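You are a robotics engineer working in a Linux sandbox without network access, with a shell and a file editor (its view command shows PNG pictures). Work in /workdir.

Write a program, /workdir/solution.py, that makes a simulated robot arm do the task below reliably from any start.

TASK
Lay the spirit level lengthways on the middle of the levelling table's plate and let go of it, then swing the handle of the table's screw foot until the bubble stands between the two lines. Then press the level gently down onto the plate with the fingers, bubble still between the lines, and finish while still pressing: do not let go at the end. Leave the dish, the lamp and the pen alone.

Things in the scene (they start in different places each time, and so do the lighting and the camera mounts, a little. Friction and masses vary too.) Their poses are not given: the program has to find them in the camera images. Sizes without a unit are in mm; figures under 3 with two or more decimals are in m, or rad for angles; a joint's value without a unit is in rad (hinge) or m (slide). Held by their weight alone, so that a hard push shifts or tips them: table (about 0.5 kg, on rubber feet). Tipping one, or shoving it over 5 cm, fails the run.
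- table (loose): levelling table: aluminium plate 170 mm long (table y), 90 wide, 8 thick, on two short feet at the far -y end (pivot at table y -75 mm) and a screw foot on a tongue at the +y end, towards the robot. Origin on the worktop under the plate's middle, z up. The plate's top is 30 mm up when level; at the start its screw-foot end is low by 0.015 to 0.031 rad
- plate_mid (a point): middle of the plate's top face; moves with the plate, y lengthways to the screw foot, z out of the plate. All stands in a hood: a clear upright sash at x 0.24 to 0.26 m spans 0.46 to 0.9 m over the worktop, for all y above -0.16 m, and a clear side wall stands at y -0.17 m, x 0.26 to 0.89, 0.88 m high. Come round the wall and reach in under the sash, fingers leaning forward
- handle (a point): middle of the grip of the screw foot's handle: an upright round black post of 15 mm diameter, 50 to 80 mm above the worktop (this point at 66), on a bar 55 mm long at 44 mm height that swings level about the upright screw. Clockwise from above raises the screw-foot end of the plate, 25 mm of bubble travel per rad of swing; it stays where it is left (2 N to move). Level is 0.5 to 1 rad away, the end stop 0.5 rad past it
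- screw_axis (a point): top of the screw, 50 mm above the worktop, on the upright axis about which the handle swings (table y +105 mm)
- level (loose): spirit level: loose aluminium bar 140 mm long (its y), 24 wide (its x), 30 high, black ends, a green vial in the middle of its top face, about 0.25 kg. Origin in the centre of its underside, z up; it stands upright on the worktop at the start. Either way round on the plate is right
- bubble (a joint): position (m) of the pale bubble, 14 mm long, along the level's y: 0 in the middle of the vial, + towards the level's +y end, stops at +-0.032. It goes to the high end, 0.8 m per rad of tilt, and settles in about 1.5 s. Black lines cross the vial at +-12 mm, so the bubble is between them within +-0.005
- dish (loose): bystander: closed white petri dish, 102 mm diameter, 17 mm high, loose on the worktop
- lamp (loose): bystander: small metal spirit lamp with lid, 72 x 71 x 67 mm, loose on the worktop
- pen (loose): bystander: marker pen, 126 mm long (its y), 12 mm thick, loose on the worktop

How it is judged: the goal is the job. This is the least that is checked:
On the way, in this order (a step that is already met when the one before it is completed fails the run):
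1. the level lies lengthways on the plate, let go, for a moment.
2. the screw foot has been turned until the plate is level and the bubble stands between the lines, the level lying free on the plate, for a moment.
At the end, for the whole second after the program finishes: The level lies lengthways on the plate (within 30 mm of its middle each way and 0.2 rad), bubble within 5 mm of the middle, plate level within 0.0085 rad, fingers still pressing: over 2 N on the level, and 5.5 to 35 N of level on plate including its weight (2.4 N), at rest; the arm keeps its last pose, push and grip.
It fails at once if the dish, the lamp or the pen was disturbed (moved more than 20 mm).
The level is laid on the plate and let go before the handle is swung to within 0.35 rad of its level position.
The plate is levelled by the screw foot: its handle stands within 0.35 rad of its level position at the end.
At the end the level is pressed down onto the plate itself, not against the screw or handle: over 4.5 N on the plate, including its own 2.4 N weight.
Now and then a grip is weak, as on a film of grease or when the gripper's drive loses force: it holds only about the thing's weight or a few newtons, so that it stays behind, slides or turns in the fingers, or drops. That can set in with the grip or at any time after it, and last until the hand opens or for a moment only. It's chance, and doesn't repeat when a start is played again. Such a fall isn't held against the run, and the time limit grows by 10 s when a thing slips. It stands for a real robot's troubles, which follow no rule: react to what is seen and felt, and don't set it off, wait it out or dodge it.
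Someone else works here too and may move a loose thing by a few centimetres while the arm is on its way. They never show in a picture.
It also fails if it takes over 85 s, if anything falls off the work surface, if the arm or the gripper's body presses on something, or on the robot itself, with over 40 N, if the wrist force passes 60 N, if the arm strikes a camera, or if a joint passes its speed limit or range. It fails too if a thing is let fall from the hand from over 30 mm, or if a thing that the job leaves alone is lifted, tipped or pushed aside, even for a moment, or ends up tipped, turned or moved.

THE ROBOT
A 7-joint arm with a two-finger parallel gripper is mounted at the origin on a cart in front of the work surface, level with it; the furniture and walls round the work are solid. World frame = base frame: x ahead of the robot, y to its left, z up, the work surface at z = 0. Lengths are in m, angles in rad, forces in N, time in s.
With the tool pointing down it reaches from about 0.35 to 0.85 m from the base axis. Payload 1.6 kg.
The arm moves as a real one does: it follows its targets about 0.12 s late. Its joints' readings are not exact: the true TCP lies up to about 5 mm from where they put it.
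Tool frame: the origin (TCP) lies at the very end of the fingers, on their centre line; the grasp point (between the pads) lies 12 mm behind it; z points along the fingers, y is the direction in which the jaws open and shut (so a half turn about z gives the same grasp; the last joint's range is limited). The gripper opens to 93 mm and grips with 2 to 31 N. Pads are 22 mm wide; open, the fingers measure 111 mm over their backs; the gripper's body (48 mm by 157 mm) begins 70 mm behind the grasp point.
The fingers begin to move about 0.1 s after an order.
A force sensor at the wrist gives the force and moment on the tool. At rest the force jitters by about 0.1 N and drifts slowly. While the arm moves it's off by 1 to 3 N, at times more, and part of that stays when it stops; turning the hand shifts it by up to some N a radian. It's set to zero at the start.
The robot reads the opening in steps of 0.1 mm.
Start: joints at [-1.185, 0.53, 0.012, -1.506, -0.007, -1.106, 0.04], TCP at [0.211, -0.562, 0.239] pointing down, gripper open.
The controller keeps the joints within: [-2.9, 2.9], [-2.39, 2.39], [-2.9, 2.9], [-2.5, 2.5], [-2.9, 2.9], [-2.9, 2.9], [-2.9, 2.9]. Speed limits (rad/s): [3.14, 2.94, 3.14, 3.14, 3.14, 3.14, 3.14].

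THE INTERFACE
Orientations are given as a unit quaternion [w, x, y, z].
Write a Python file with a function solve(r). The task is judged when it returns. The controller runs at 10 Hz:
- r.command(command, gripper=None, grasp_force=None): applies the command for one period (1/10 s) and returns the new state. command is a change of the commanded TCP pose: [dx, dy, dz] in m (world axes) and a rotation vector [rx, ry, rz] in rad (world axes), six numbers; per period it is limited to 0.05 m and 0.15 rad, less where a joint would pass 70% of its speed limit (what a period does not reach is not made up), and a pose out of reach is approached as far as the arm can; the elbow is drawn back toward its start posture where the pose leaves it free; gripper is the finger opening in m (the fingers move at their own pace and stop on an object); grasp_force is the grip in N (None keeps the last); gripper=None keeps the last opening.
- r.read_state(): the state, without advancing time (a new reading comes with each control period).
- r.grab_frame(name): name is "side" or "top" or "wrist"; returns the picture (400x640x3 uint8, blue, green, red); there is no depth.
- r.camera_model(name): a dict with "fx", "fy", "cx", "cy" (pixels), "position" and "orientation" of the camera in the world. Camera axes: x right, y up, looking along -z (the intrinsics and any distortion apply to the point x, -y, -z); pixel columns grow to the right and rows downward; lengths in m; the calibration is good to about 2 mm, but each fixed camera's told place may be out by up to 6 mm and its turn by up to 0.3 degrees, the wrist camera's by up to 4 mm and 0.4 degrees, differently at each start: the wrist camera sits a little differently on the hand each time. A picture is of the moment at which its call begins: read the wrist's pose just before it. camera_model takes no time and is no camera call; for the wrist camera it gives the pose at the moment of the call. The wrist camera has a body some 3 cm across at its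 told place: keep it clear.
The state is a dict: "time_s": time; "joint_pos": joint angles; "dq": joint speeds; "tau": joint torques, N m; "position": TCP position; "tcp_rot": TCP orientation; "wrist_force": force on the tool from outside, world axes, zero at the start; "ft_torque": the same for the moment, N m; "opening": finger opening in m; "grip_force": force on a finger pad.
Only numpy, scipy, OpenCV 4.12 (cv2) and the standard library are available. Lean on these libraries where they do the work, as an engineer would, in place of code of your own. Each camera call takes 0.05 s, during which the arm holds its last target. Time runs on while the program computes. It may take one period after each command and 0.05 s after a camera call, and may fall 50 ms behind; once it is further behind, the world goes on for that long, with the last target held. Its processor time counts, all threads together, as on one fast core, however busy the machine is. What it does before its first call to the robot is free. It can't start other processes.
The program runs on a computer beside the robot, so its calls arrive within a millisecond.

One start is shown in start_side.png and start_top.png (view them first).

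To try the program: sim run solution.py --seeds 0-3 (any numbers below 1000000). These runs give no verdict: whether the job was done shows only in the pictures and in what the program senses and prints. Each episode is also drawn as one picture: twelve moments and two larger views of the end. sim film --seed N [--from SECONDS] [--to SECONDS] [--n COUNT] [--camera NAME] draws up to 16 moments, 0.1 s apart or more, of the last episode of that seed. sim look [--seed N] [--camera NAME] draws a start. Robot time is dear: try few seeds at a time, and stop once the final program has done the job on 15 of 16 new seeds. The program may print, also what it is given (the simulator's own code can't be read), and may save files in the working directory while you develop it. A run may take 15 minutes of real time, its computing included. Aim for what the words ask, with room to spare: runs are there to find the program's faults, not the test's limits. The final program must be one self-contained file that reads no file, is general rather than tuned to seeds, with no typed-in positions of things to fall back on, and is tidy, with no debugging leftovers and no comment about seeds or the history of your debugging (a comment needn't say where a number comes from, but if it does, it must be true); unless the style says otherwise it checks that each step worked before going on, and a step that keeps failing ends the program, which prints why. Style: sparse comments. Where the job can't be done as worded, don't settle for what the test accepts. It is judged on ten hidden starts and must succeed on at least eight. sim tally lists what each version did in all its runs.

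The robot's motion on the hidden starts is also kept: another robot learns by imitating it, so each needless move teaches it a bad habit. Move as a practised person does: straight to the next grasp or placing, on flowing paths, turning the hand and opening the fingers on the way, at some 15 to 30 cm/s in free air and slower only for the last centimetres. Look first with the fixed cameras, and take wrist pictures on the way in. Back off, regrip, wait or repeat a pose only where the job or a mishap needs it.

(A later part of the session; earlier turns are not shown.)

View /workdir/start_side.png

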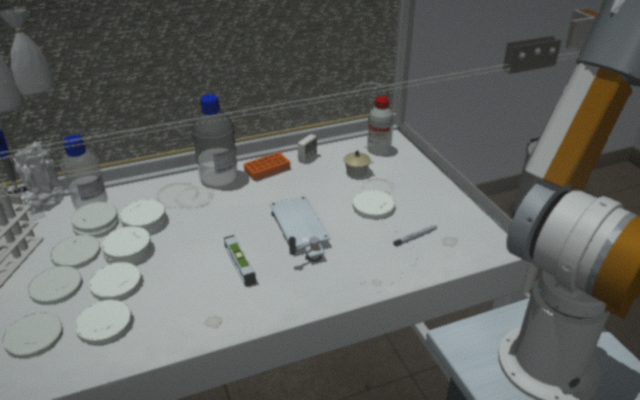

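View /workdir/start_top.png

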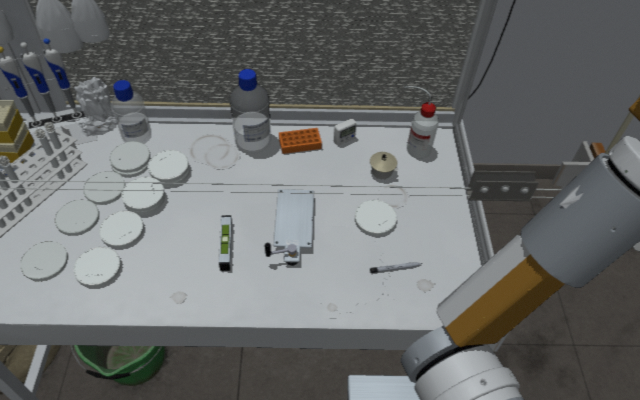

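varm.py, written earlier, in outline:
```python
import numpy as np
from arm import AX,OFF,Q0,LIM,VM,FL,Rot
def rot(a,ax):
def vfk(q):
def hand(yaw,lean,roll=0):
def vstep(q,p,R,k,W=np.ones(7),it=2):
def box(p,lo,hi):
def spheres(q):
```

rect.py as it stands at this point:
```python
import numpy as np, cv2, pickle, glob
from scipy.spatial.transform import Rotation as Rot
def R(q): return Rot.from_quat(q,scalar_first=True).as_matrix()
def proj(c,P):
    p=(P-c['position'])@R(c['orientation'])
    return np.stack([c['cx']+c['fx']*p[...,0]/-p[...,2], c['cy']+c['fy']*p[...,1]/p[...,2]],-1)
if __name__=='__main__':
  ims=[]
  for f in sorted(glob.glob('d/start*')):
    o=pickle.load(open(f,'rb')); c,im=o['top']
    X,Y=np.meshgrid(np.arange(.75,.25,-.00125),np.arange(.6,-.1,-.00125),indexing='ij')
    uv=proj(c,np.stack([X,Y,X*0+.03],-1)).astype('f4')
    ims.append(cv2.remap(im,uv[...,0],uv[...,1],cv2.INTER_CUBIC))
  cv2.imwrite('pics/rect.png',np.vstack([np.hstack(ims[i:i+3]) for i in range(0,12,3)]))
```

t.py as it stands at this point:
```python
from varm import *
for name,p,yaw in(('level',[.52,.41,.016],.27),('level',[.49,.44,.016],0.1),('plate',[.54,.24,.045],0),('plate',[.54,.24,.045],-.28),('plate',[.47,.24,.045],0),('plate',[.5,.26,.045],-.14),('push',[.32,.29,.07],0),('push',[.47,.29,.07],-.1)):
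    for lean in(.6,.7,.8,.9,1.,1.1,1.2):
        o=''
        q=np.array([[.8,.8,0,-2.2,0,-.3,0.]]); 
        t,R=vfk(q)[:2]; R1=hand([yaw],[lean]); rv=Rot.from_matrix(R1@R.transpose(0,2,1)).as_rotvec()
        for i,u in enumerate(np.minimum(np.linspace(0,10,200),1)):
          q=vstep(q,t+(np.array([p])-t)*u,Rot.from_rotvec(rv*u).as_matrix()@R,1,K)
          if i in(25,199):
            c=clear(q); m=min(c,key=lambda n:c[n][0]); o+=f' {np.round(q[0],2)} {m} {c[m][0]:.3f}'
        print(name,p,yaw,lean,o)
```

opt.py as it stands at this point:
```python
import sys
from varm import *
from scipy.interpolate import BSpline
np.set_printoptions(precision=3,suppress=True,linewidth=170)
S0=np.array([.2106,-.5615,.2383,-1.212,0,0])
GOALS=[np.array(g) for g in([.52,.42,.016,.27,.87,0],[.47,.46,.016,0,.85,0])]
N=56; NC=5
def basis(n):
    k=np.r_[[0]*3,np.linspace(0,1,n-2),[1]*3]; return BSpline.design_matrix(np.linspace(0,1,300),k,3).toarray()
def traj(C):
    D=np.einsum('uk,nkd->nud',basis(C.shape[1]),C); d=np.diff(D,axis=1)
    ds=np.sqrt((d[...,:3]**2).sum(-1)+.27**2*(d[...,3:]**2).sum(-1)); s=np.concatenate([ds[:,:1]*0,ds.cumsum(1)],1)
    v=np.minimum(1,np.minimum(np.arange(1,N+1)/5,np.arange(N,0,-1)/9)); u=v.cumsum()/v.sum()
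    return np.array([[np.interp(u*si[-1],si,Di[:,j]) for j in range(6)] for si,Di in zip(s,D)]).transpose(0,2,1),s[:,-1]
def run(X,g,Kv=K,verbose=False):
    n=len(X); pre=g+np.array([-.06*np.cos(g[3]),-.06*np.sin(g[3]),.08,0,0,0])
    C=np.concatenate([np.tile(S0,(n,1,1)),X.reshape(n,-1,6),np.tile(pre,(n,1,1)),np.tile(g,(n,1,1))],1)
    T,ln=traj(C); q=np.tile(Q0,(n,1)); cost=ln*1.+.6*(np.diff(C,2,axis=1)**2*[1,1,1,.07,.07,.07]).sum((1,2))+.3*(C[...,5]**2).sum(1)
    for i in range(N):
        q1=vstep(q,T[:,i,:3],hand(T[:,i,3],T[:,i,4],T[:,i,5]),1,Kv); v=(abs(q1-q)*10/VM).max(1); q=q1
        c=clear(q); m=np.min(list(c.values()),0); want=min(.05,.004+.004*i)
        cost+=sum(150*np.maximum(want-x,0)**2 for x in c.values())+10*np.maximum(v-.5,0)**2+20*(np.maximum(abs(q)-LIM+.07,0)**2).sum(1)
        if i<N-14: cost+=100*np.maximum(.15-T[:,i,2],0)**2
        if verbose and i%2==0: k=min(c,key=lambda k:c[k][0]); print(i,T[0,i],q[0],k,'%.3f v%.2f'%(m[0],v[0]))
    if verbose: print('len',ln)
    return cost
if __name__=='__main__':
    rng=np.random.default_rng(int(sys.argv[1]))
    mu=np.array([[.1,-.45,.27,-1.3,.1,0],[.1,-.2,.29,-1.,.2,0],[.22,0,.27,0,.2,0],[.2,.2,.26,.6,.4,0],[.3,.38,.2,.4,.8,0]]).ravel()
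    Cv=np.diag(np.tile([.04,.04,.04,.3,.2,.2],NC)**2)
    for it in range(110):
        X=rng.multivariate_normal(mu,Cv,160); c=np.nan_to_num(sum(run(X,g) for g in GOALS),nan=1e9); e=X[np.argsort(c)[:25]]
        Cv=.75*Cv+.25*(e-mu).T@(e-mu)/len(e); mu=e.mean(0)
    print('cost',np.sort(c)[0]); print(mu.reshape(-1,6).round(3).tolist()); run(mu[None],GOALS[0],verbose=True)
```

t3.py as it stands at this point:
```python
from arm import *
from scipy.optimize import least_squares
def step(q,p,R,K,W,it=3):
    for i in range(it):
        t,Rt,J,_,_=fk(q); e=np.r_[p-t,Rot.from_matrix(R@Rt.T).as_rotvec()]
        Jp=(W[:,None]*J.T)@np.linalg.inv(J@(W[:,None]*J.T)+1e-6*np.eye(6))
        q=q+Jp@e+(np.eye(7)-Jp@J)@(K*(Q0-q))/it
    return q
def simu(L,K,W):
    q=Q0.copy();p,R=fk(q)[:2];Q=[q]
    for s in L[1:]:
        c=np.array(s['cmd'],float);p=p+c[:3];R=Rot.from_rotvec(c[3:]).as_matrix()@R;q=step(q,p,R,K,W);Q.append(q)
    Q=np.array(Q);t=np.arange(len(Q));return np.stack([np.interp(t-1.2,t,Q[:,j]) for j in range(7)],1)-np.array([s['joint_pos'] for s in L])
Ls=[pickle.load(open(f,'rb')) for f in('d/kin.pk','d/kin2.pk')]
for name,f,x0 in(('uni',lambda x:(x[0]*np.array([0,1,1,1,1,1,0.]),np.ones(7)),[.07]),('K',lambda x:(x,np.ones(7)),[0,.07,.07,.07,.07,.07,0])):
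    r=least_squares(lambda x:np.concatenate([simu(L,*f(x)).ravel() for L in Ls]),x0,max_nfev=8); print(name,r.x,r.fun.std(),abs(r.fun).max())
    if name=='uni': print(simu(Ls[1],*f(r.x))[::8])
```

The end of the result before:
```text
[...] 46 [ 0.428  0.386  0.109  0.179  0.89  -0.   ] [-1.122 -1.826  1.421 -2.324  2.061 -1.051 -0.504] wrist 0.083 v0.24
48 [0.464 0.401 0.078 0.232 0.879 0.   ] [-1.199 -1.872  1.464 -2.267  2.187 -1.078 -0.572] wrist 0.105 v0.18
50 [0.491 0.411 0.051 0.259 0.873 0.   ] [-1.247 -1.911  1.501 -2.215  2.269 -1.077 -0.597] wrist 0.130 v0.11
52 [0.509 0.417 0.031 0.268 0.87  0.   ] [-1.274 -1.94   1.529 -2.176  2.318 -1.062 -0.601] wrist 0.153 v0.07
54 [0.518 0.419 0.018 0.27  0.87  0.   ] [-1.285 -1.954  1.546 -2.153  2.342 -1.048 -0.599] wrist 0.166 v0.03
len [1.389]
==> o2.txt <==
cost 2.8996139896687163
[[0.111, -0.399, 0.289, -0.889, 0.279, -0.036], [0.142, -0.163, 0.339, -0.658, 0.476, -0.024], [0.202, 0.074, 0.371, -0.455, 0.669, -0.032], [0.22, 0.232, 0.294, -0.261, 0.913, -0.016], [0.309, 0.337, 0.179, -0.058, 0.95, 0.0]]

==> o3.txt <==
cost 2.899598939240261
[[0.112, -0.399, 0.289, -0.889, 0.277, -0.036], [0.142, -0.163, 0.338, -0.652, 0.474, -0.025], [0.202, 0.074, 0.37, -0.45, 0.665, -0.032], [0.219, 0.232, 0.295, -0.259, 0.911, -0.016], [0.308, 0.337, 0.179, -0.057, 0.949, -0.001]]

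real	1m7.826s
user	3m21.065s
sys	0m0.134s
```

```bash
cd /workdir; sed -e "s/    if verbose: print('len',ln)/    cost+=3*np.maximum(.9-q[:,0],0)**2\n    if verbose: print('len',ln)/" -e "s/if i<N-14: cost+=/cost+=3*np.maximum(-.6-q[:,1],0)**2\n        if i<N-14: cost+=/" opt.py > opt2.py
for i in 1 2 3; do OMP_NUM_THREADS=1 python3 opt2.py $i > p$i.txt & done
cat > t.py <<'E'
from varm import *
q0=np.array([[-1.285,-1.954,1.546,-2.153,2.342,-1.048,-0.599]])
for name,p,yaw in(('level',[.52,.41,.016],.27),('plate',[.54,.24,.045],0),('plate',[.54,.24,.045],-.28),('push',[.32,.29,.07],0)):
    for lean in(.5,.7,.9):
        q=q0.copy();print(name,p,yaw,lean)
        t,R=vfk(q)[:2]; R1=hand([yaw],[lean]); rv=Rot.from_matrix(R1@R.transpose(0,2,1)).as_rotvec()
        for i,u in enumerate(np.minimum(np.linspace(0,10,200),1)):
          q=vstep(q,t+(np.array([p])-t)*u,Rot.from_rotvec(rv*u).as_matrix()@R,1,K)
          if i in(25,60,199):
            c=clear(q); m=min(c,key=lambda n:c[n][0]); print(f'    {np.round(q[0],2)} {m} {c[m][0]:.3f}',vfk(q)[3][0,3])
E
python3 t.py; wait;  cat p1.txt; head -2 p2.txt p3.txt
```

```text
level [0.52, 0.41, 0.016] 0.27 0.5
    [-1.44 -1.51  1.76 -1.96  1.88 -0.96 -0.65] fore 0.083 [0.017 0.509 0.308]
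    [-1.45 -1.39  1.87 -1.96  1.84 -0.81 -0.68] fore 0.051 [0.024 0.502 0.366]
    [-1.45 -1.38  1.88 -1.96  1.83 -0.79 -0.68] fore 0.049 [0.025 0.501 0.372]
level [0.52, 0.41, 0.016] 0.27 0.7
    [-1.36 -1.72  1.65 -2.09  2.17 -1.01 -0.7 ] fore 0.145 [-0.024  0.504  0.202]
    [-1.36 -1.67  1.69 -2.09  2.17 -0.95 -0.74] fore 0.137 [-0.024  0.507  0.227]
    [-1.36 -1.67  1.7  -2.09  2.17 -0.95 -0.74] fore 0.137 [-0.024  0.507  0.229]
level [0.52, 0.41, 0.016] 0.27 0.9
    [-1.28 -1.99  1.55 -2.18  2.4  -1.05 -0.62] s_wrist 0.170 [-0.052  0.465  0.074]
    [-1.28 -1.99  1.55 -2.18  2.4  -1.06 -0.61] s_wrist 0.170 [-0.051  0.464  0.07 ]
    [-1.28 -1.99  1.55 -2.18  2.4  -1.06 -0.61] s_wrist 0.170 [-0.051  0.463  0.07 ]
plate [0.54, 0.24, 0.045] 0 0.5
    [-1.61 -1.48  1.7  -2.15  1.89 -1.02 -0.73] fore 0.050 [0.104 0.497 0.321]
    [-1.61 -1.39  1.78 -2.15  1.88 -0.9  -0.76] fore 0.020 [0.104 0.491 0.37 ]
    [-1.61 -1.38  1.79 -2.15  1.88 -0.89 -0.76] fore 0.018 [0.104 0.49  0.373]
plate [0.54, 0.24, 0.045] 0 0.7
    [-1.54 -1.7   1.6  -2.27  2.16 -1.09 -0.77] fore 0.122 [0.067 0.502 0.212]
    [-1.54 -1.66  1.64 -2.27  2.16 -1.05 -0.8 ] fore 0.115 [0.065 0.504 0.232]
    [-1.54 -1.66  1.64 -2.27  2.16 -1.05 -0.8 ] fore 0.114 [0.065 0.504 0.233]
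plate [0.54, 0.24, 0.045] 0 0.9
    [-1.46 -1.97  1.53 -2.37  2.37 -1.15 -0.67] s_wrist 0.120 [0.032 0.47  0.08 ]
    [-1.47 -1.99  1.52 -2.37  2.37 -1.16 -0.66] s_wrist 0.120 [0.034 0.466 0.073]
    [-1.47 -1.99  1.52 -2.37  2.37 -1.16 -0.65] s_wrist 0.120 [0.034 0.466 0.072]
plate [0.54, 0.24, 0.045] -0.28 0.5
    [-1.57 -1.49  1.71 -2.08  1.7  -0.92 -0.27] fore 0.058 [0.08  0.502 0.318]
    [-1.57 -1.36  1.84 -2.08  1.64 -0.75 -0.26] fore 0.019 [0.081 0.492 0.382]
    [-1.57 -1.33  1.86 -2.07  1.62 -0.71 -0.25] fore 0.011 [0.083 0.489 0.396]
plate [0.54, 0.24, 0.045] -0.28 0.7
    [-1.47 -1.69  1.63 -2.16  1.88 -0.91 -0.27] fore 0.129 [0.032 0.505 0.215]
    [-1.47 -1.65  1.67 -2.16  1.87 -0.85 -0.28] fore 0.120 [0.031 0.508 0.237]
    [-1.47 -1.65  1.67 -2.16  1.87 -0.85 -0.28] fore 0.120 [0.03  0.508 0.239]
plate [0.54, 0.24, 0.045] -0.28 0.9
    [-1.38 -1.93  1.57 -2.22  2.   -0.9  -0.18] s_wrist 0.157 [-0.008  0.478  0.099]
    [-1.38 -1.95  1.55 -2.21  2.   -0.92 -0.16] s_wrist 0.158 [-0.006  0.474  0.088]
    [-1.38 -1.96  1.55 -2.21  2.   -0.93 -0.16] s_wrist 0.158 [-0.006  0.474  0.087]
push [0.32, 0.29, 0.07] 0 0.5
    [-1.09 -1.53  1.58 -2.46  1.77 -1.08 -0.47] wrist 0.061 [-0.161  0.484  0.297]
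    [-1.08 -1.49  1.61 -2.47  1.77 -1.03 -0.47] wrist 0.061 [-0.164  0.481  0.318]
    [-1.08 -1.49  1.62 -2.47  1.77 -1.02 -0.47] wrist 0.061 [-0.164  0.481  0.32 ]
push [0.32, 0.29, 0.07] 0 0.7
    [-0.98 -1.76  1.52 -2.53  1.9  -1.1  -0.4 ] s_wrist 0.062 [-0.205  0.457  0.181]
    [-0.99 -1.78  1.5  -2.53  1.9  -1.13 -0.4 ] s_wrist 0.062 [-0.201  0.456  0.17 ]
    [-0.99 -1.79  1.5  -2.53  1.9  -1.13 -0.4 ] s_wrist 0.062 [-0.201  0.456  0.169]
push [0.32, 0.29, 0.07] 0 0.9
    [-0.86 -2.02  1.51 -2.57  1.98 -1.1  -0.25] s_wrist 0.049 [-0.233  0.399  0.06 ]
    [-0.89 -2.1   1.43 -2.57  1.95 -1.2  -0.21] s_wrist 0.050 [-0.211  0.389  0.023]
    [-0.89 -2.11  1.41 -2.57  1.95 -1.22 -0.2 ] s_wrist 0.051 [-0.206  0.387  0.017]
cost 49.12695415042485
[[0.096, -0.203, 0.654, -1.974, -0.281, 0.058], [0.085, 0.145, 0.793, -1.543, -0.533, 0.031], [-0.016, 0.343, 0.577, -0.298, -0.466, -0.028], [0.013, 0.388, 0.228, 0.591, -0.079, -0.043], [0.287, 0.366, 0.064, 0.802, 0.357, 0.02]]
0 [ 0.209 -0.556  0.245 -1.224 -0.004  0.001] [-1.181  0.516  0.007 -1.511 -0.004 -1.118  0.052] drum 0.001 v0.05
2 [ 0.2   -0.528  0.277 -1.282 -0.026  0.005] [-1.165  0.452 -0.012 -1.528  0.009 -1.188  0.108] drum -0.000 v0.14
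4 [ 0.184 -0.476  0.335 -1.382 -0.067  0.013] [-1.138  0.338 -0.042 -1.544  0.028 -1.325  0.209] drum 0.017 v0.25
6 [ 0.167 -0.416  0.399 -1.485 -0.113  0.021] [-1.114  0.216 -0.066 -1.541  0.048 -1.493  0.321] drum 0.040 v0.27
8 [ 0.15  -0.354  0.462 -1.577 -0.161  0.028] [-1.096  0.101 -0.078 -1.516  0.071 -1.673  0.433] fing 0.052 v0.29
10 [ 0.134 -0.289  0.523 -1.653 -0.21   0.034] [-1.081 -0.006 -0.08  -1.472  0.102 -1.86   0.546] fing 0.043 v0.30
12 [ 0.119 -0.22   0.582 -1.708 -0.261  0.039] [-1.07  -0.104 -0.071 -1.41   0.149 -2.053  0.663] wrist 0.065 v0.31
14 [ 0.105 -0.146  0.636 -1.731 -0.315  0.042] [-1.058 -0.194 -0.049 -1.335  0.222 -2.246  0.787] wrist 0.049 v0.30
16 [ 0.093 -0.067  0.683 -1.705 -0.369  0.041] [-1.045 -0.278 -0.004 -1.26   0.34  -2.427  0.926] body 0.063 v0.28
18 [ 0.082  0.015  0.714 -1.608 -0.42   0.037] [-1.034 -0.362  0.072 -1.213  0.519 -2.574  1.074] body 0.070 v0.31
20 [ 0.071  0.095  0.723 -1.435 -0.46   0.027] [-1.008 -0.45   0.172 -1.218  0.729 -2.658  1.199] body 0.071 v0.33
22 [ 0.056  0.165  0.712 -1.216 -0.483  0.016] [-0.925 -0.535  0.281 -1.271  0.899 -2.664  1.278] s_fing 0.071 v0.24
24 [ 0.039  0.223  0.683 -0.973 -0.485  0.005] [-0.765 -0.596  0.413 -1.36   0.963 -2.577  1.287] s_fing 0.064 v0.28
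26 [ 0.023  0.269  0.639 -0.723 -0.469 -0.007] [-0.578 -0.621  0.567 -1.467  0.937 -2.424  1.22 ] wrist 0.060 v0.30
28 [ 0.01   0.304  0.585 -0.476 -0.435 -0.017] [-0.407 -0.61   0.732 -1.58   0.868 -2.239  1.109] wrist 0.062 v0.31
30 [ 0.002  0.33   0.523 -0.242 -0.385 -0.025] [-0.271 -0.573  0.899 -1.693  0.785 -2.031  0.986] wrist 0.073 v0.34
32 [ 0.002  0.35   0.455 -0.022 -0.32  -0.031] [-0.176 -0.52   1.068 -1.81   0.699 -1.803  0.867] cam 0.088 v0.37
34 [ 0.01   0.364  0.383  0.18  -0.241 -0.034] [-0.128 -0.457  1.244 -1.934  0.613 -1.551  0.763] cam 0.090 v0.41
36 [ 0.029  0.373  0.311  0.362 -0.147 -0.033] [-0.143 -0.39   1.442 -2.069  0.528 -1.27   0.679] cam 0.086 v0.46
38 [ 0.066  0.377  0.241  0.516 -0.04  -0.028] [-0.267 -0.335  1.699 -2.213  0.45  -0.96   0.616] cam 0.092 v0.50
40 [ 0.121  0.378  0.18   0.628  0.081 -0.018] [-0.536 -0.354  2.009 -2.337  0.438 -0.642  0.509] wrist 0.083 v0.51
42 [ 0.192  0.377  0.133  0.677  0.22  -0.006] [-0.851 -0.428  2.286 -2.415  0.518 -0.322  0.34 ] wrist 0.050 v0.51
44 [0.27  0.378 0.103 0.649 0.379 0.003] [-1.146 -0.507  2.525 -2.441  0.596 -0.015  0.238] wrist 0.043 v0.48
46 [0.345 0.385 0.09  0.548 0.553 0.006] [-1.322 -0.616  2.638 -2.428  0.625  0.244  0.27 ] fore 0.042 v0.38
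48 [0.413 0.395 0.081 0.419 0.713 0.004] [-1.389 -0.769  2.632 -2.37   0.657  0.411  0.361] fore 0.036 v0.27
50 [0.465 0.406 0.064 0.323 0.816 0.002] [-1.422 -0.924  2.594 -2.285  0.679  0.477  0.453] fore 0.039 v0.26
52 [0.5   0.415 0.039 0.279 0.861 0.   ] [-1.455 -1.044  2.572 -2.209  0.663  0.497  0.533] fore 0.044 v0.18
54 [0.517 0.419 0.02  0.27  0.87  0.   ] [-1.476 -1.111  2.563 -2.168  0.622  0.505  0.598] fore 0.047 v0.10
len [2.352]
==> p2.txt <==
cost 49.154062533629734
[[0.089, -0.23, 0.643, -1.946, -0.174, 0.009], [0.086, 0.125, 0.816, -1.675, -0.463, -0.072], [0.009, 0.308, 0.608, -0.504, -0.492, -0.161], [-0.0, 0.389, 0.241, 0.516, -0.075, -0.037], [0.275, 0.378, 0.072, 0.85, 0.348, 0.002]]

==> p3.txt <==
cost 49.35250687127815
[[0.036, -0.262, 0.505, -1.722, 0.332, 0.169], [0.095, 0.048, 0.675, -1.254, -0.076, 0.043], [0.027, 0.233, 0.584, -0.094, -0.469, -0.111], [0.0, 0.361, 0.251, 0.619, -0.184, -0.065], [0.295, 0.381, 0.08, 0.801, 0.472, 0.061]]
```

```bash
cd /workdir; sed -i -e 's/\[.52,.42,.016,.27,.87,0\],\[.47,.46,.016,0,.85,0\]/[.52,.42,.016,.27,.65,0],[.47,.46,.016,0,.65,0]/' -e 's/N=56; NC=5/N=56; NC=4/' -e 's/mu=np.array(.*/mu=np.array([[0.112,-0.399,0.289,-0.888,0.278,0],[0.15,-0.1,0.35,-0.6,0.5,0],[0.2,0.2,0.33,-0.3,0.8,0],[0.309,0.337,0.179,-0.057,0.8,0]]).ravel()/' -e 's/+.3\*(C\[...,5\]/+30*(C[...,5]/' opt.py; OMP_NUM_THREADS=1 python3 opt.py 1
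```

```text
cost 3.0286084291516233
[[0.095, -0.356, 0.303, -0.819, 0.357, -0.001], [0.158, -0.078, 0.381, -0.539, 0.608, -0.001], [0.212, 0.17, 0.36, -0.31, 0.883, -0.001], [0.273, 0.326, 0.188, -0.096, 0.991, -0.0]]
0 [ 0.208 -0.557  0.24  -1.204  0.007 -0.   ] [-1.184  0.517  0.01  -1.526 -0.006 -1.092  0.031] drum 0.002 v0.06
2 [ 0.197 -0.537  0.246 -1.165  0.042 -0.   ] [-1.183  0.453  0.001 -1.615  0.    -1.031 -0.017] drum 0.003 v0.17
4 [ 0.179 -0.499  0.258 -1.096  0.105 -0.   ] [-1.185  0.34  -0.011 -1.763  0.017 -0.934 -0.108] drum 0.022 v0.25
6 [ 0.161 -0.455  0.271 -1.021  0.173 -0.   ] [-1.19   0.213 -0.021 -1.907  0.049 -0.851 -0.219] drum 0.046 v0.22
8 [ 0.146 -0.41   0.284 -0.947  0.24  -0.   ] [-1.193  0.085 -0.034 -2.031  0.096 -0.797 -0.34 ] body 0.043 v0.22
10 [ 0.136 -0.364  0.298 -0.876  0.305 -0.   ] [-1.184 -0.046 -0.058 -2.132  0.151 -0.775 -0.46 ] body 0.043 v0.22
12 [ 0.129 -0.315  0.311 -0.807  0.367 -0.001] [-1.155 -0.183 -0.086 -2.215  0.194 -0.783 -0.551] body 0.054 v0.24
14 [ 0.128 -0.266  0.325 -0.743  0.426 -0.001] [-1.116 -0.33  -0.098 -2.282  0.216 -0.817 -0.59 ] body 0.062 v0.26
16 [ 0.131 -0.216  0.337 -0.684  0.481 -0.001] [-1.081 -0.487 -0.074 -2.336  0.232 -0.871 -0.583] body 0.067 v0.27
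18 [ 0.139 -0.165  0.348 -0.63   0.533 -0.001] [-1.055 -0.647 -0.017 -2.376  0.26  -0.94  -0.545] body 0.076 v0.27
20 [ 0.149 -0.115  0.357 -0.579  0.583 -0.001] [-1.035 -0.802  0.064 -2.401  0.309 -1.014 -0.493] body 0.076 v0.26
22 [ 0.161 -0.063  0.363 -0.529  0.633 -0.001] [-1.014 -0.951  0.152 -2.415  0.377 -1.088 -0.435] s_fing 0.070 v0.25
24 [ 0.172 -0.012  0.366 -0.479  0.686 -0.001] [-0.992 -1.093  0.244 -2.418  0.46  -1.153 -0.373] s_hand 0.064 v0.24
26 [ 0.184  0.039  0.364 -0.43   0.738 -0.001] [-0.97  -1.226  0.339 -2.417  0.556 -1.206 -0.307] s_fing 0.052 v0.22
28 [ 0.196  0.09   0.357 -0.38   0.791 -0.001] [-0.947 -1.351  0.437 -2.414  0.662 -1.241 -0.24 ] s_fing 0.050 v0.21
30 [ 0.209  0.139  0.342 -0.33   0.84  -0.001] [-0.926 -1.471  0.542 -2.413  0.78  -1.259 -0.175] s_body 0.048 v0.20
32 [ 0.222  0.185  0.318 -0.279  0.882 -0.001] [-0.906 -1.586  0.652 -2.417  0.909 -1.262 -0.116] s_body 0.051 v0.21
34 [ 0.238  0.226  0.288 -0.225  0.912 -0.   ] [-0.892 -1.688  0.769 -2.422  1.051 -1.253 -0.072] cam 0.049 v0.23
36 [ 0.258  0.263  0.255 -0.167  0.924 -0.   ] [-0.888 -1.765  0.891 -2.425  1.206 -1.232 -0.055] cam 0.048 v0.25
38 [ 0.283  0.295  0.221 -0.102  0.914 -0.   ] [-0.905 -1.809  1.011 -2.42   1.372 -1.204 -0.083] cam 0.061 v0.27
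40 [ 0.314  0.323  0.19  -0.031  0.882 -0.   ] [-0.949 -1.814  1.121 -2.405  1.54  -1.179 -0.161] cam 0.086 v0.27
42 [ 0.35   0.347  0.162  0.043  0.835 -0.   ] [-1.02  -1.793  1.217 -2.374  1.694 -1.168 -0.276] wrist 0.076 v0.24
44 [ 0.387  0.368  0.135  0.115  0.782 -0.   ] [-1.106 -1.767  1.302 -2.324  1.823 -1.171 -0.395] wrist 0.050 v0.19
46 [ 0.426  0.386  0.107  0.18   0.729 -0.   ] [-1.195 -1.746  1.383 -2.254  1.923 -1.174 -0.494] wrist 0.051 v0.15
48 [ 0.463  0.401  0.077  0.231  0.685 -0.   ] [-1.275 -1.735  1.459 -2.174  1.995 -1.162 -0.564] wrist 0.075 v0.12
50 [ 0.491  0.411  0.051  0.258  0.661 -0.   ] [-1.328 -1.731  1.523 -2.108  2.042 -1.131 -0.601] wrist 0.107 v0.10
52 [ 0.509  0.417  0.031  0.268  0.652 -0.   ] [-1.358 -1.729  1.574 -2.064  2.073 -1.092 -0.62 ] fore 0.129 v0.08
54 [ 0.518  0.419  0.018  0.27   0.65  -0.   ] [-1.371 -1.723  1.61  -2.041  2.09  -1.057 -0.632] fore 0.139 v0.05
len [1.404]
```

```bash
cd /workdir; cat > probe4.py <<'E'
import numpy as np, cv2, pickle
from scipy.spatial.transform import Rotation as Rot
from scipy.interpolate import BSpline
def hand(yaw,lean): return Rot.from_euler('ZYX',[yaw,-lean,np.pi])
def traj(C,v=.27):
    C=np.array(C,float);n=len(C);k=min(3,n-1)
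    D=BSpline(np.r_[[0]*k,np.linspace(0,1,n-k+1),[1]*k],C,k)(np.linspace(0,1,300)); d=np.diff(D,axis=0)*[1,1,1,.27,.27]
    s=np.r_[0,np.linalg.norm(d,axis=1).cumsum()]; N=int(s[-1]/v*10)+6
    v=np.minimum(1,np.minimum(np.arange(1,N+1)/5,np.arange(N,0,-1)/7)); u=v.cumsum()/v.sum()
    return np.array([np.interp(u*s[-1],s,D[:,j]) for j in range(5)]).T
def solve(r):
    s=r.read_state(); L=[s]; F=[]; p=s['position']; R=Rot.from_quat(s['tcp_rot'],scalar_first=True)
    def snap():
        F.append((r.read_state(),r.camera_model('wrist'),r.grab_frame('wrist')))
    def go(C,g=None,every=0):
        nonlocal p,R
        for i,x in enumerate(list(traj(C))+[C[-1]]*5):
            R1=hand(*x[3:]); c=np.r_[x[:3]-p,(R1*R.inv()).as_rotvec()]; p,R=np.array(x[:3]),R1
            s=r.command(c,g); s['cmd']=c; s['tgt']=x; L.append(s)
            if every and i>38 and i%every==0: snap()
            pickle.dump(L,open('/workdir/d/kin3.pk','wb'))
        snap()
    A=[.45,.42,.09,.15,.65];B=[.48,.25,.10,-.2,.65];C=[.34,.32,.12,-.3,.65]
    go([[*p,-1.212,0],[.095,-.356,.303,-.819,.357],[.158,-.078,.381,-.539,.608],[.212,.17,.36,-.31,.883],[.273,.326,.2,-.096,.95],A],.06,4)
    go([A,B]); go([B,C],0.)
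    for n in('side','top'): cv2.imwrite('/workdir/pics/k_%s.png'%n,r.grab_frame(n))
    pickle.dump(F,open('/workdir/d/F.pk','wb'))
E
sim run probe4.py --seeds 0; python3 - <<'E'
from varm import *
import pickle,cv2
np.set_printoptions(precision=3,suppress=True,linewidth=170)
L=pickle.load(open('d/kin3.pk','rb')); q=Q0[None]
for i,s in enumerate(L[1:]):
    x=np.array(s['tgt']);q=vstep(q,x[None,:3],hand(x[3:4],x[4:5]),1,K); c=clear(s['joint_pos'][None]);k=min(c,key=lambda k:c[k][0])
    if i%3==0: print('%.2f'%s['time_s'],s['joint_pos'],q[0]-s['joint_pos'],x[:3]-s['position'],s['wrist_force'].round(1),k,c[k])
F=pickle.load(open('d/F.pk','rb')); I=[f[2] for f in F][-6:]
cv2.imwrite('pics/t.png',np.vstack([np.hstack(I[i:i+2]) for i in(0,2,4)]))
E
```

View /workdir/pics/t.png

```text
seed 0: ran (11.1 s)
  peaks (forces smoothed over 0.04 s; joint_speed as a share of its limit): {'wrist_N': 0.9, 'joint_speed': 0.28}
seed 0 drawn, picture: /workdir/pics/film_18_0.png
1 run
0.10 [-1.185  0.529  0.012 -1.508 -0.007 -1.104  0.039] [ 0.001 -0.011 -0.002 -0.016  0.001  0.011 -0.007] [-0.002  0.004  0.001] [-0.  -0.5  0.1] drum [0.003]
0.40 [-1.184  0.461  0.002 -1.606 -0.    -1.036 -0.014] [ 0.001 -0.051 -0.006 -0.068  0.006  0.044 -0.037] [-0.008  0.017  0.006] [-0.9 -0.4  0.6] drum [0.003]
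0.70 [-1.184  0.297 -0.015 -1.811  0.027 -0.906 -0.145] [-0.004 -0.067 -0.004 -0.077  0.017  0.045 -0.058] [-0.01   0.023  0.006] [-1.4 -0.1 -0.1] drum [0.03]
1.00 [-1.187  0.116 -0.036 -1.999  0.085 -0.811 -0.31 ] [-0.004 -0.068 -0.005 -0.062  0.027  0.023 -0.064] [-0.007  0.024  0.006] [-0.1  0.3 -1.3] wrist [0.048]
1.30 [-1.17  -0.069 -0.073 -2.144  0.157 -0.777 -0.473] [ 0.005 -0.072 -0.006 -0.047  0.026 -0.001 -0.054] [-0.003  0.025  0.006] [-2.  -0.3 -0.7] body [0.044]
1.60 [-1.115 -0.269 -0.108 -2.253  0.2   -0.8   -0.566] [ 0.006 -0.08   0.01  -0.035  0.017 -0.023 -0.023] [0.    0.026 0.006] [-0.5  1.2 -0.1] body [0.059]
1.90 [-1.06  -0.489 -0.085 -2.335  0.219 -0.868 -0.562] [-0.005 -0.083  0.037 -0.024  0.024 -0.039 -0.001] [0.004 0.027 0.005] [ 0.1 -0.5 -0.5] body [0.067]
2.20 [-1.028 -0.715  0.01  -2.388  0.267 -0.965 -0.504] [-0.006 -0.08   0.049 -0.012  0.038 -0.045  0.011] [0.006 0.027 0.004] [-2.2 -0.5 -0.3] body [0.079]
2.50 [-1.008 -0.929  0.135 -2.414  0.359 -1.071 -0.434] [ 0.004 -0.075  0.05  -0.003  0.045 -0.042  0.024] [0.006 0.028 0.002] [-1.2 -0.3 -1. ] body [0.072]
2.80 [-0.992 -1.13   0.264 -2.419  0.485 -1.168 -0.362] [ 0.02  -0.067  0.057 -0.     0.048 -0.026  0.044] [ 0.006  0.028 -0.002] [ 0.6 -0.3 -2. ] s_hand [0.062]
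3.10 [-0.98  -1.318  0.391 -2.419  0.637 -1.245 -0.292] [ 0.041 -0.055  0.075 -0.001  0.05   0.005  0.067] [ 0.007  0.028 -0.006] [0.5 1.2 0.1] s_fing [0.046]
3.40 [-0.975 -1.498  0.516 -2.416  0.811 -1.304 -0.226] [ 0.066 -0.035  0.109 -0.007  0.053  0.049  0.089] [ 0.008  0.026 -0.012] [-1.5 -1.1  0.2] s_body [0.043]
3.70 [-0.975 -1.671  0.639 -2.414  1.002 -1.351 -0.166] [ 0.088  0.001  0.156 -0.01   0.058  0.107  0.096] [ 0.009  0.023 -0.016] [-0.7 -1.  -0.1] cam [0.05]
4.00 [-0.992 -1.813  0.765 -2.402  1.21  -1.385 -0.125] [ 0.099  0.06   0.208 -0.008  0.064  0.176  0.072] [ 0.013  0.02  -0.017] [-2.   0.6 -1.1] cam [0.043]
4.35 [-1.038 -1.903  0.89  -2.372  1.427 -1.407 -0.122] [ 0.099  0.128  0.25  -0.001  0.058  0.243  0.021] [ 0.017  0.017 -0.017] [-0.7 -1.4 -1.6] cam [0.065]
4.70 [-1.117 -1.946  1.014 -2.312  1.634 -1.42  -0.16 ] [ 0.091  0.194  0.269  0.009  0.03   0.293 -0.038] [ 0.016  0.014 -0.013] [-1.7 -1.9 -0.1] wrist [0.079]
5.00 [-1.197 -1.938  1.124 -2.229  1.784 -1.41  -0.219] [ 0.063  0.231  0.275  0.027 -0.002  0.308 -0.083] [ 0.018  0.013 -0.012] [ 0.2 -1.3 -0.7] wrist [0.056]
5.35 [-1.258 -1.886  1.231 -2.141  1.862 -1.364 -0.281] [ 0.055  0.226  0.244  0.017 -0.045  0.293 -0.081] [ 0.01   0.007 -0.006] [-0.5 -0.3  0.4] wrist [0.058]
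5.70 [-1.276 -1.83   1.306 -2.098  1.876 -1.303 -0.319] [ 0.06   0.21   0.213 -0.004 -0.061  0.276 -0.063] [ 0.     0.001 -0.001] [-0.9 -0.5 -0.5] wrist [0.063]
6.05 [-1.259 -1.778  1.362 -2.097  1.861 -1.237 -0.337] [ 0.048  0.19   0.187 -0.006 -0.055  0.251 -0.052] [ 0.    -0.001 -0.001] [-1.1 -0.3 -0.4] wrist [0.063]
6.40 [-1.248 -1.737  1.406 -2.104  1.846 -1.179 -0.35 ] [ 0.033  0.177  0.167 -0.014 -0.051  0.228 -0.041] [ 0.001 -0.008  0.   ] [-1.3 -0.1 -1. ] wrist [0.063]
6.70 [-1.263 -1.69   1.447 -2.148  1.82  -1.124 -0.357] [ 0.01   0.156  0.139 -0.026 -0.042  0.201 -0.028] [ 0.004 -0.023  0.001] [ 1.  -0.2  0.5] wrist [0.062]
7.00 [-1.316 -1.644  1.48  -2.21   1.792 -1.071 -0.36 ] [ 0.001  0.13   0.111 -0.02  -0.028  0.167 -0.019] [ 0.003 -0.02   0.001] [-0.8 -0.2 -0. ] wrist [0.066]
7.30 [-1.365 -1.607  1.504 -2.247  1.775 -1.029 -0.364] [ 0.005  0.106  0.09  -0.01  -0.019  0.137 -0.014] [ 0.002 -0.011  0.   ] [-0.8 -0.6 -1. ] fore [0.066]
7.60 [-1.386 -1.584  1.521 -2.261  1.768 -1.001 -0.367] [ 0.014  0.088  0.076 -0.002 -0.013  0.115 -0.011] [ 0.    -0.001 -0.   ] [-0.6 -0.2 -0.8] fore [0.063]
7.90 [-1.384 -1.566  1.536 -2.262  1.765 -0.977 -0.37 ] [ 0.013  0.074  0.063 -0.001 -0.011  0.096 -0.009] [-0.     0.001 -0.   ] [-0.6  0.3 -0.7] fore [0.061]
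8.25 [-1.367 -1.55   1.549 -2.266  1.751 -0.954 -0.352] [ 0.036  0.058  0.047 -0.006 -0.029  0.079  0.027] [-0.009  0.006  0.001] [-0.2 -1.2 -0.5] fore [0.06]
8.55 [-1.252 -1.547  1.545 -2.283  1.654 -0.937 -0.197] [ 0.08   0.037  0.029 -0.006 -0.074  0.057  0.108] [-0.024  0.013  0.004] [ 0.  -1.2 -1.1] wrist [0.054]
8.85 [-1.086 -1.564  1.523 -2.288  1.505 -0.954  0.047] [ 0.052  0.036  0.031  0.004 -0.061  0.044  0.09 ] [-0.015  0.008  0.003] [-2.   0.4 -1.6] wrist [0.056]
9.15 [-1.002 -1.572  1.514 -2.279  1.422 -0.973  0.186] [ 0.023  0.05   0.044  0.002 -0.037  0.061  0.049] [-0.004  0.003  0.001] [-0.5  0.  -0.3] wrist [0.069]
9.45 [-0.988 -1.558  1.526 -2.277  1.401 -0.958  0.217] [ 0.015  0.059  0.054 -0.002 -0.029  0.077  0.032] [-0.     0.001 -0.   ] [-0.6 -0.2 -0.6] wrist [0.07]
```

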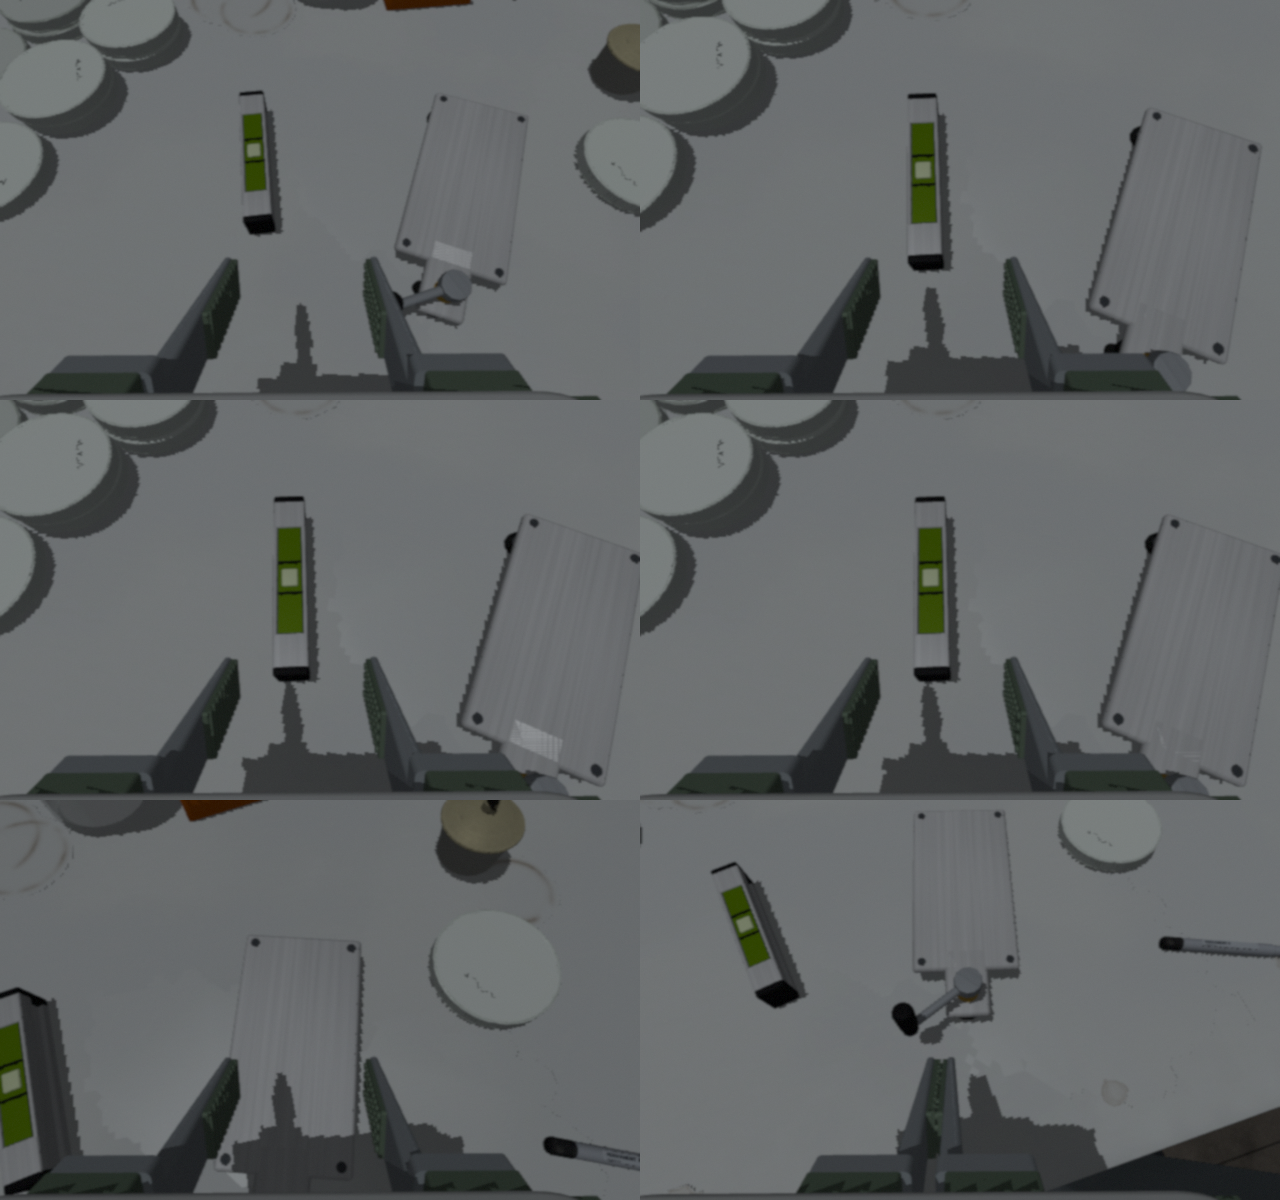

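```bash
cd /workdir; cat > t.py <<'E'
from rect import *
F=pickle.load(open('d/F.pk','rb'))
def ortho(c,im,x0,y0,h,res,z):
    X,Y=np.meshgrid(np.arange(x0+h,x0-h,-res),np.arange(y0+h,y0-h,-res),indexing='ij')
    uv=proj(c,np.stack([X,Y,X*0+z],-1)).astype('f4'); return cv2.remap(im,uv[...,0],uv[...,1],cv2.INTER_CUBIC)
def back(c,u,v,z):
    d=R(c['orientation'])@[(u-c['cx'])/c['fx'],-(v-c['cy'])/c['fy'],-1]; return c['position']+d*(z-c['position'][2])/d[2]
np.set_printoptions(precision=4,suppress=True)
for k,pts in((-1,[(282,161),(370,159),(282,15),(361,15)]),(-2,[(225,359),(341,367),(255,142),(351,148)]),(-6,[(407,242),(499,272),(443,98),(521,119)]),(-3,[(478,318),(597,370),(533,123),(635,159)])):
    c=F[k][1]; P=np.array([back(c,*p,z) for p,z in zip(pts,(.0265,.0265,.03,.03))]); print(P[:,:2].ravel(),np.linalg.norm(P[[0,2,0,1]]-P[[1,3,2,3]],axis=1))
c=F[-1][1]; print(back(c,328,180,.05),back(c,263,215,.08))
a=ortho(*F[-3][1:],.48,.43,.09,.0003,.03)[:600,:600]; b=cv2.resize(F[-1][2][130:400,200:400],(444,600),interpolation=cv2.INTER_CUBIC); cc=cv2.resize(F[-3][2][230:400,170:430],(918,600),interpolation=cv2.INTER_CUBIC)
cv2.imwrite('pics/t.png',np.clip(np.hstack([a,b,cc])*1.7,0,255))
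im=F[-3][2]
print(im[125:240:3,289], cv2.cvtColor(im,cv2.COLOR_BGR2HSV)[125:240:6,289])
E
python3 t.py | tr -d '\n' | sed 's/  */ /g'
```

View /workdir/pics/t.png

```text
[0.4485 0.3096 0.4282 0.2379 0.6019 0.2679 0.5787 0.1932] [0.0745 0.0782 0.159 0.157 ][0.4459 0.309 0.4265 0.2368 0.5973 0.2682 0.5771 0.1954] [0.0748 0.0755 0.1568 0.1563][0.4469 0.3073 0.427 0.236 0.5985 0.2667 0.5777 0.194 ] [0.074 0.0756 0.157 0.1565][0.4467 0.307 0.427 0.2349 0.5974 0.2664 0.5772 0.1932] [0.0747 0.076 0.1561 0.1559][0.4106 0.2812 0.05 ] [0.3875 0.3326 0.08 ][[109 106 105] [ 49 76 63] [ 0 69 49] [ 5 71 51] [ 3 69 48] [ 5 71 50] [ 2 68 49] [ 4 70 51] [ 3 71 50] [ 2 71 51] [ 2 70 49] [ 4 70 50] [ 10 39 29] [ 7 62 45] [ 13 73 53] [ 99 120 113] [103 125 117] [104 126 119] [106 126 119] [106 128 120] [ 85 108 99] [ 8 73 53] [ 11 55 40] [ 7 51 37] [ 11 76 55] [ 4 74 53] [ 3 74 53] [ 4 74 53] [ 6 75 55] [ 4 75 54] [ 5 75 54] [ 5 76 56] [ 9 76 56] [ 9 77 56] [ 11 78 57] [ 11 78 57] [ 62 79 71] [117 114 112] [118 115 112]] [[113 9 109] [ 39 255 69] [ 40 244 69] [ 39 248 68] [ 39 244 71] [ 39 248 70] [ 40 190 39] [ 40 210 73] [ 41 45 125] [ 41 40 126] [ 42 54 108] [ 40 204 55] [ 40 218 76] [ 39 245 74] [ 39 235 75] [ 39 238 75] [ 39 225 76] [ 39 219 78] [ 44 55 79] [105 13 118]]
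[ WARN:0@0.290] global loadsave.cpp:1063 imwrite_ Unsupported depth image for selected encoder is fallbacked to CV_8U.
```

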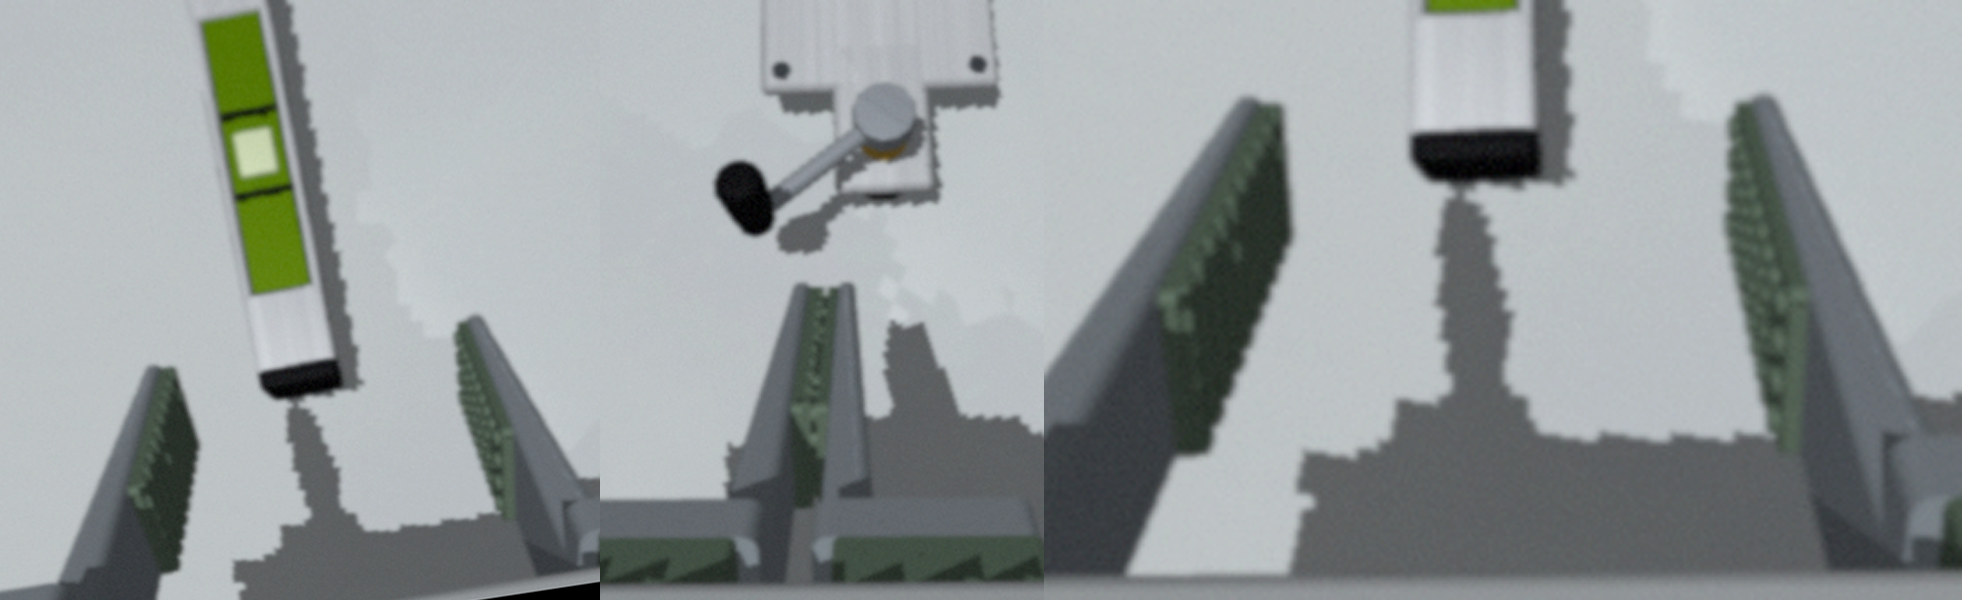

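```bash
cd /workdir; sed -i -e "s#'d/kin2.pk')\]#'d/kin2.pk','d/kin3.pk')]#" -e "s/^for name,f,x0 in(('uni'.*/for name,f,x0 in(('K',lambda x:(np.r_[0,x,0],np.ones(7)),[.03,.03,.03,.06,.1]),):/" t3.py; python3 t3.py
cat > t.py <<'E'
from varm import *
q0=np.array([[-1.386,-1.584,1.521,-2.261,1.768,-1.001,-0.367]])
for p in([.30,.27,.066],[.315,.29,.066],[.34,.30,.066],[.37,.33,.066],[.43,.27,.066],[.55,.22,.09]):
  for yaw in(.2,0,-.2,-.4):
    lean=.68;q=q0.copy()
    t,R=vfk(q)[:2]; R1=hand([yaw],[lean]); rv=Rot.from_matrix(R1@R.transpose(0,2,1)).as_rotvec()
    for i,u in enumerate(np.minimum(np.linspace(0,3,50),1)): q=vstep(q,t+(np.array([p])-t)*u,Rot.from_rotvec(rv*u).as_matrix()@R,1,K)
    c=clear(q); m=min(c,key=lambda n:c[n][0]);P=vfk(q)[3][0]; print(p,yaw,f'{np.round(q[0],2)} {m} {c[m][0]:.3f}',P[3],'%.3f'%np.linalg.norm(P[6]-P[1]))
E
python3 t.py
```

```text
K [0.038 0.054 0.194 0.065 0.051] 0.02091909626464668 0.09608078685744226
[0.3, 0.27, 0.066] 0.2 [-1.08 -1.83  1.42 -2.68  2.03 -1.38 -0.78] s_wrist 0.014 [-0.155  0.469  0.149] 0.260
[0.3, 0.27, 0.066] 0 [-0.98 -1.81  1.48 -2.6   1.9  -1.2  -0.44] s_wrist 0.041 [-0.203  0.453  0.158] 0.293
[0.3, 0.27, 0.066] -0.2 [-0.92 -1.73  1.59 -2.5   1.73 -1.01 -0.09] s_wrist 0.072 [-0.236  0.445  0.197] 0.329
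[0.3, 0.27, 0.066] -0.4 [-0.89 -1.6   1.72 -2.41  1.51 -0.83  0.31] s_wrist 0.104 [-0.251  0.444  0.263] 0.367
[0.315, 0.29, 0.066] 0.2 [-1.07 -1.78  1.47 -2.62  2.05 -1.29 -0.74] s_wrist 0.034 [-0.165  0.471  0.171] 0.285
[0.315, 0.29, 0.066] 0 [-0.98 -1.76  1.52 -2.53  1.89 -1.12 -0.4 ] s_wrist 0.061 [-0.205  0.457  0.18 ] 0.317
[0.315, 0.29, 0.066] -0.2 [-0.93 -1.68  1.62 -2.44  1.71 -0.94 -0.04] s_wrist 0.092 [-0.233  0.45   0.22 ] 0.353
[0.315, 0.29, 0.066] -0.4 [-0.91 -1.55  1.76 -2.35  1.45 -0.77  0.39] s_wrist 0.123 [-0.242  0.449  0.289] 0.391
[0.34, 0.3, 0.066] 0.2 [-1.11 -1.74  1.51 -2.57  2.07 -1.24 -0.76] s_wrist 0.051 [-0.148  0.481  0.192] 0.306
[0.34, 0.3, 0.066] 0 [-1.03 -1.73  1.55 -2.48  1.91 -1.08 -0.41] s_wrist 0.078 [-0.185  0.469  0.197] 0.337
[0.34, 0.3, 0.066] -0.2 [-0.98 -1.65  1.64 -2.39  1.7  -0.91 -0.04] s_wrist 0.108 [-0.21   0.463  0.235] 0.372
[0.34, 0.3, 0.066] -0.4 [-0.97 -1.52  1.78 -2.3   1.42 -0.73  0.4 ] wrist 0.122 [-0.217  0.461  0.304] 0.409
[0.37, 0.33, 0.066] 0.2 [-1.12 -1.69  1.55 -2.46  2.06 -1.13 -0.71] wrist 0.079 [-0.142  0.486  0.219] 0.347
[0.37, 0.33, 0.066] 0 [-1.06 -1.67  1.59 -2.38  1.88 -0.98 -0.36] wrist 0.095 [-0.172  0.477  0.226] 0.377
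[0.37, 0.33, 0.066] -0.2 [-1.02 -1.58  1.69 -2.29  1.64 -0.81  0.03] wrist 0.113 [-0.191  0.473  0.271] 0.412
[0.37, 0.33, 0.066] -0.4 [-1.02 -1.45  1.84 -2.2   1.3  -0.66  0.53] wrist 0.112 [-0.19   0.47   0.337] 0.449
[0.43, 0.27, 0.066] 0.2 [-1.36 -1.63  1.58 -2.49  2.18 -1.21 -1.  ] wrist 0.069 [-0.023  0.509  0.247] 0.339
[0.43, 0.27, 0.066] 0 [-1.29 -1.67  1.57 -2.42  2.02 -1.08 -0.65] wrist 0.079 [-0.061  0.504  0.225] 0.363
[0.43, 0.27, 0.066] -0.2 [-1.23 -1.65  1.61 -2.33  1.83 -0.93 -0.28] wrist 0.094 [-0.088  0.501  0.239] 0.394
[0.43, 0.27, 0.066] -0.4 [-1.2  -1.54  1.73 -2.24  1.56 -0.75  0.13] wrist 0.106 [-0.103  0.499  0.293] 0.429
[0.55, 0.22, 0.09] 0.2 [-1.66 -1.42  1.66 -2.3   2.16 -1.09 -1.22] fore 0.020 [0.127 0.488 0.354] 0.411
[0.55, 0.22, 0.09] 0 [-1.59 -1.5   1.61 -2.26  2.04 -1.   -0.87] fore 0.049 [0.092 0.5   0.313] 0.426
[0.55, 0.22, 0.09] -0.2 [-1.53 -1.52  1.62 -2.19  1.86 -0.88 -0.5 ] fore 0.059 [0.064 0.505 0.304] 0.449
[0.55, 0.22, 0.09] -0.4 [-1.5  -1.45  1.72 -2.11  1.59 -0.7  -0.08] fore 0.047 [0.046 0.504 0.34 ] 0.479
```

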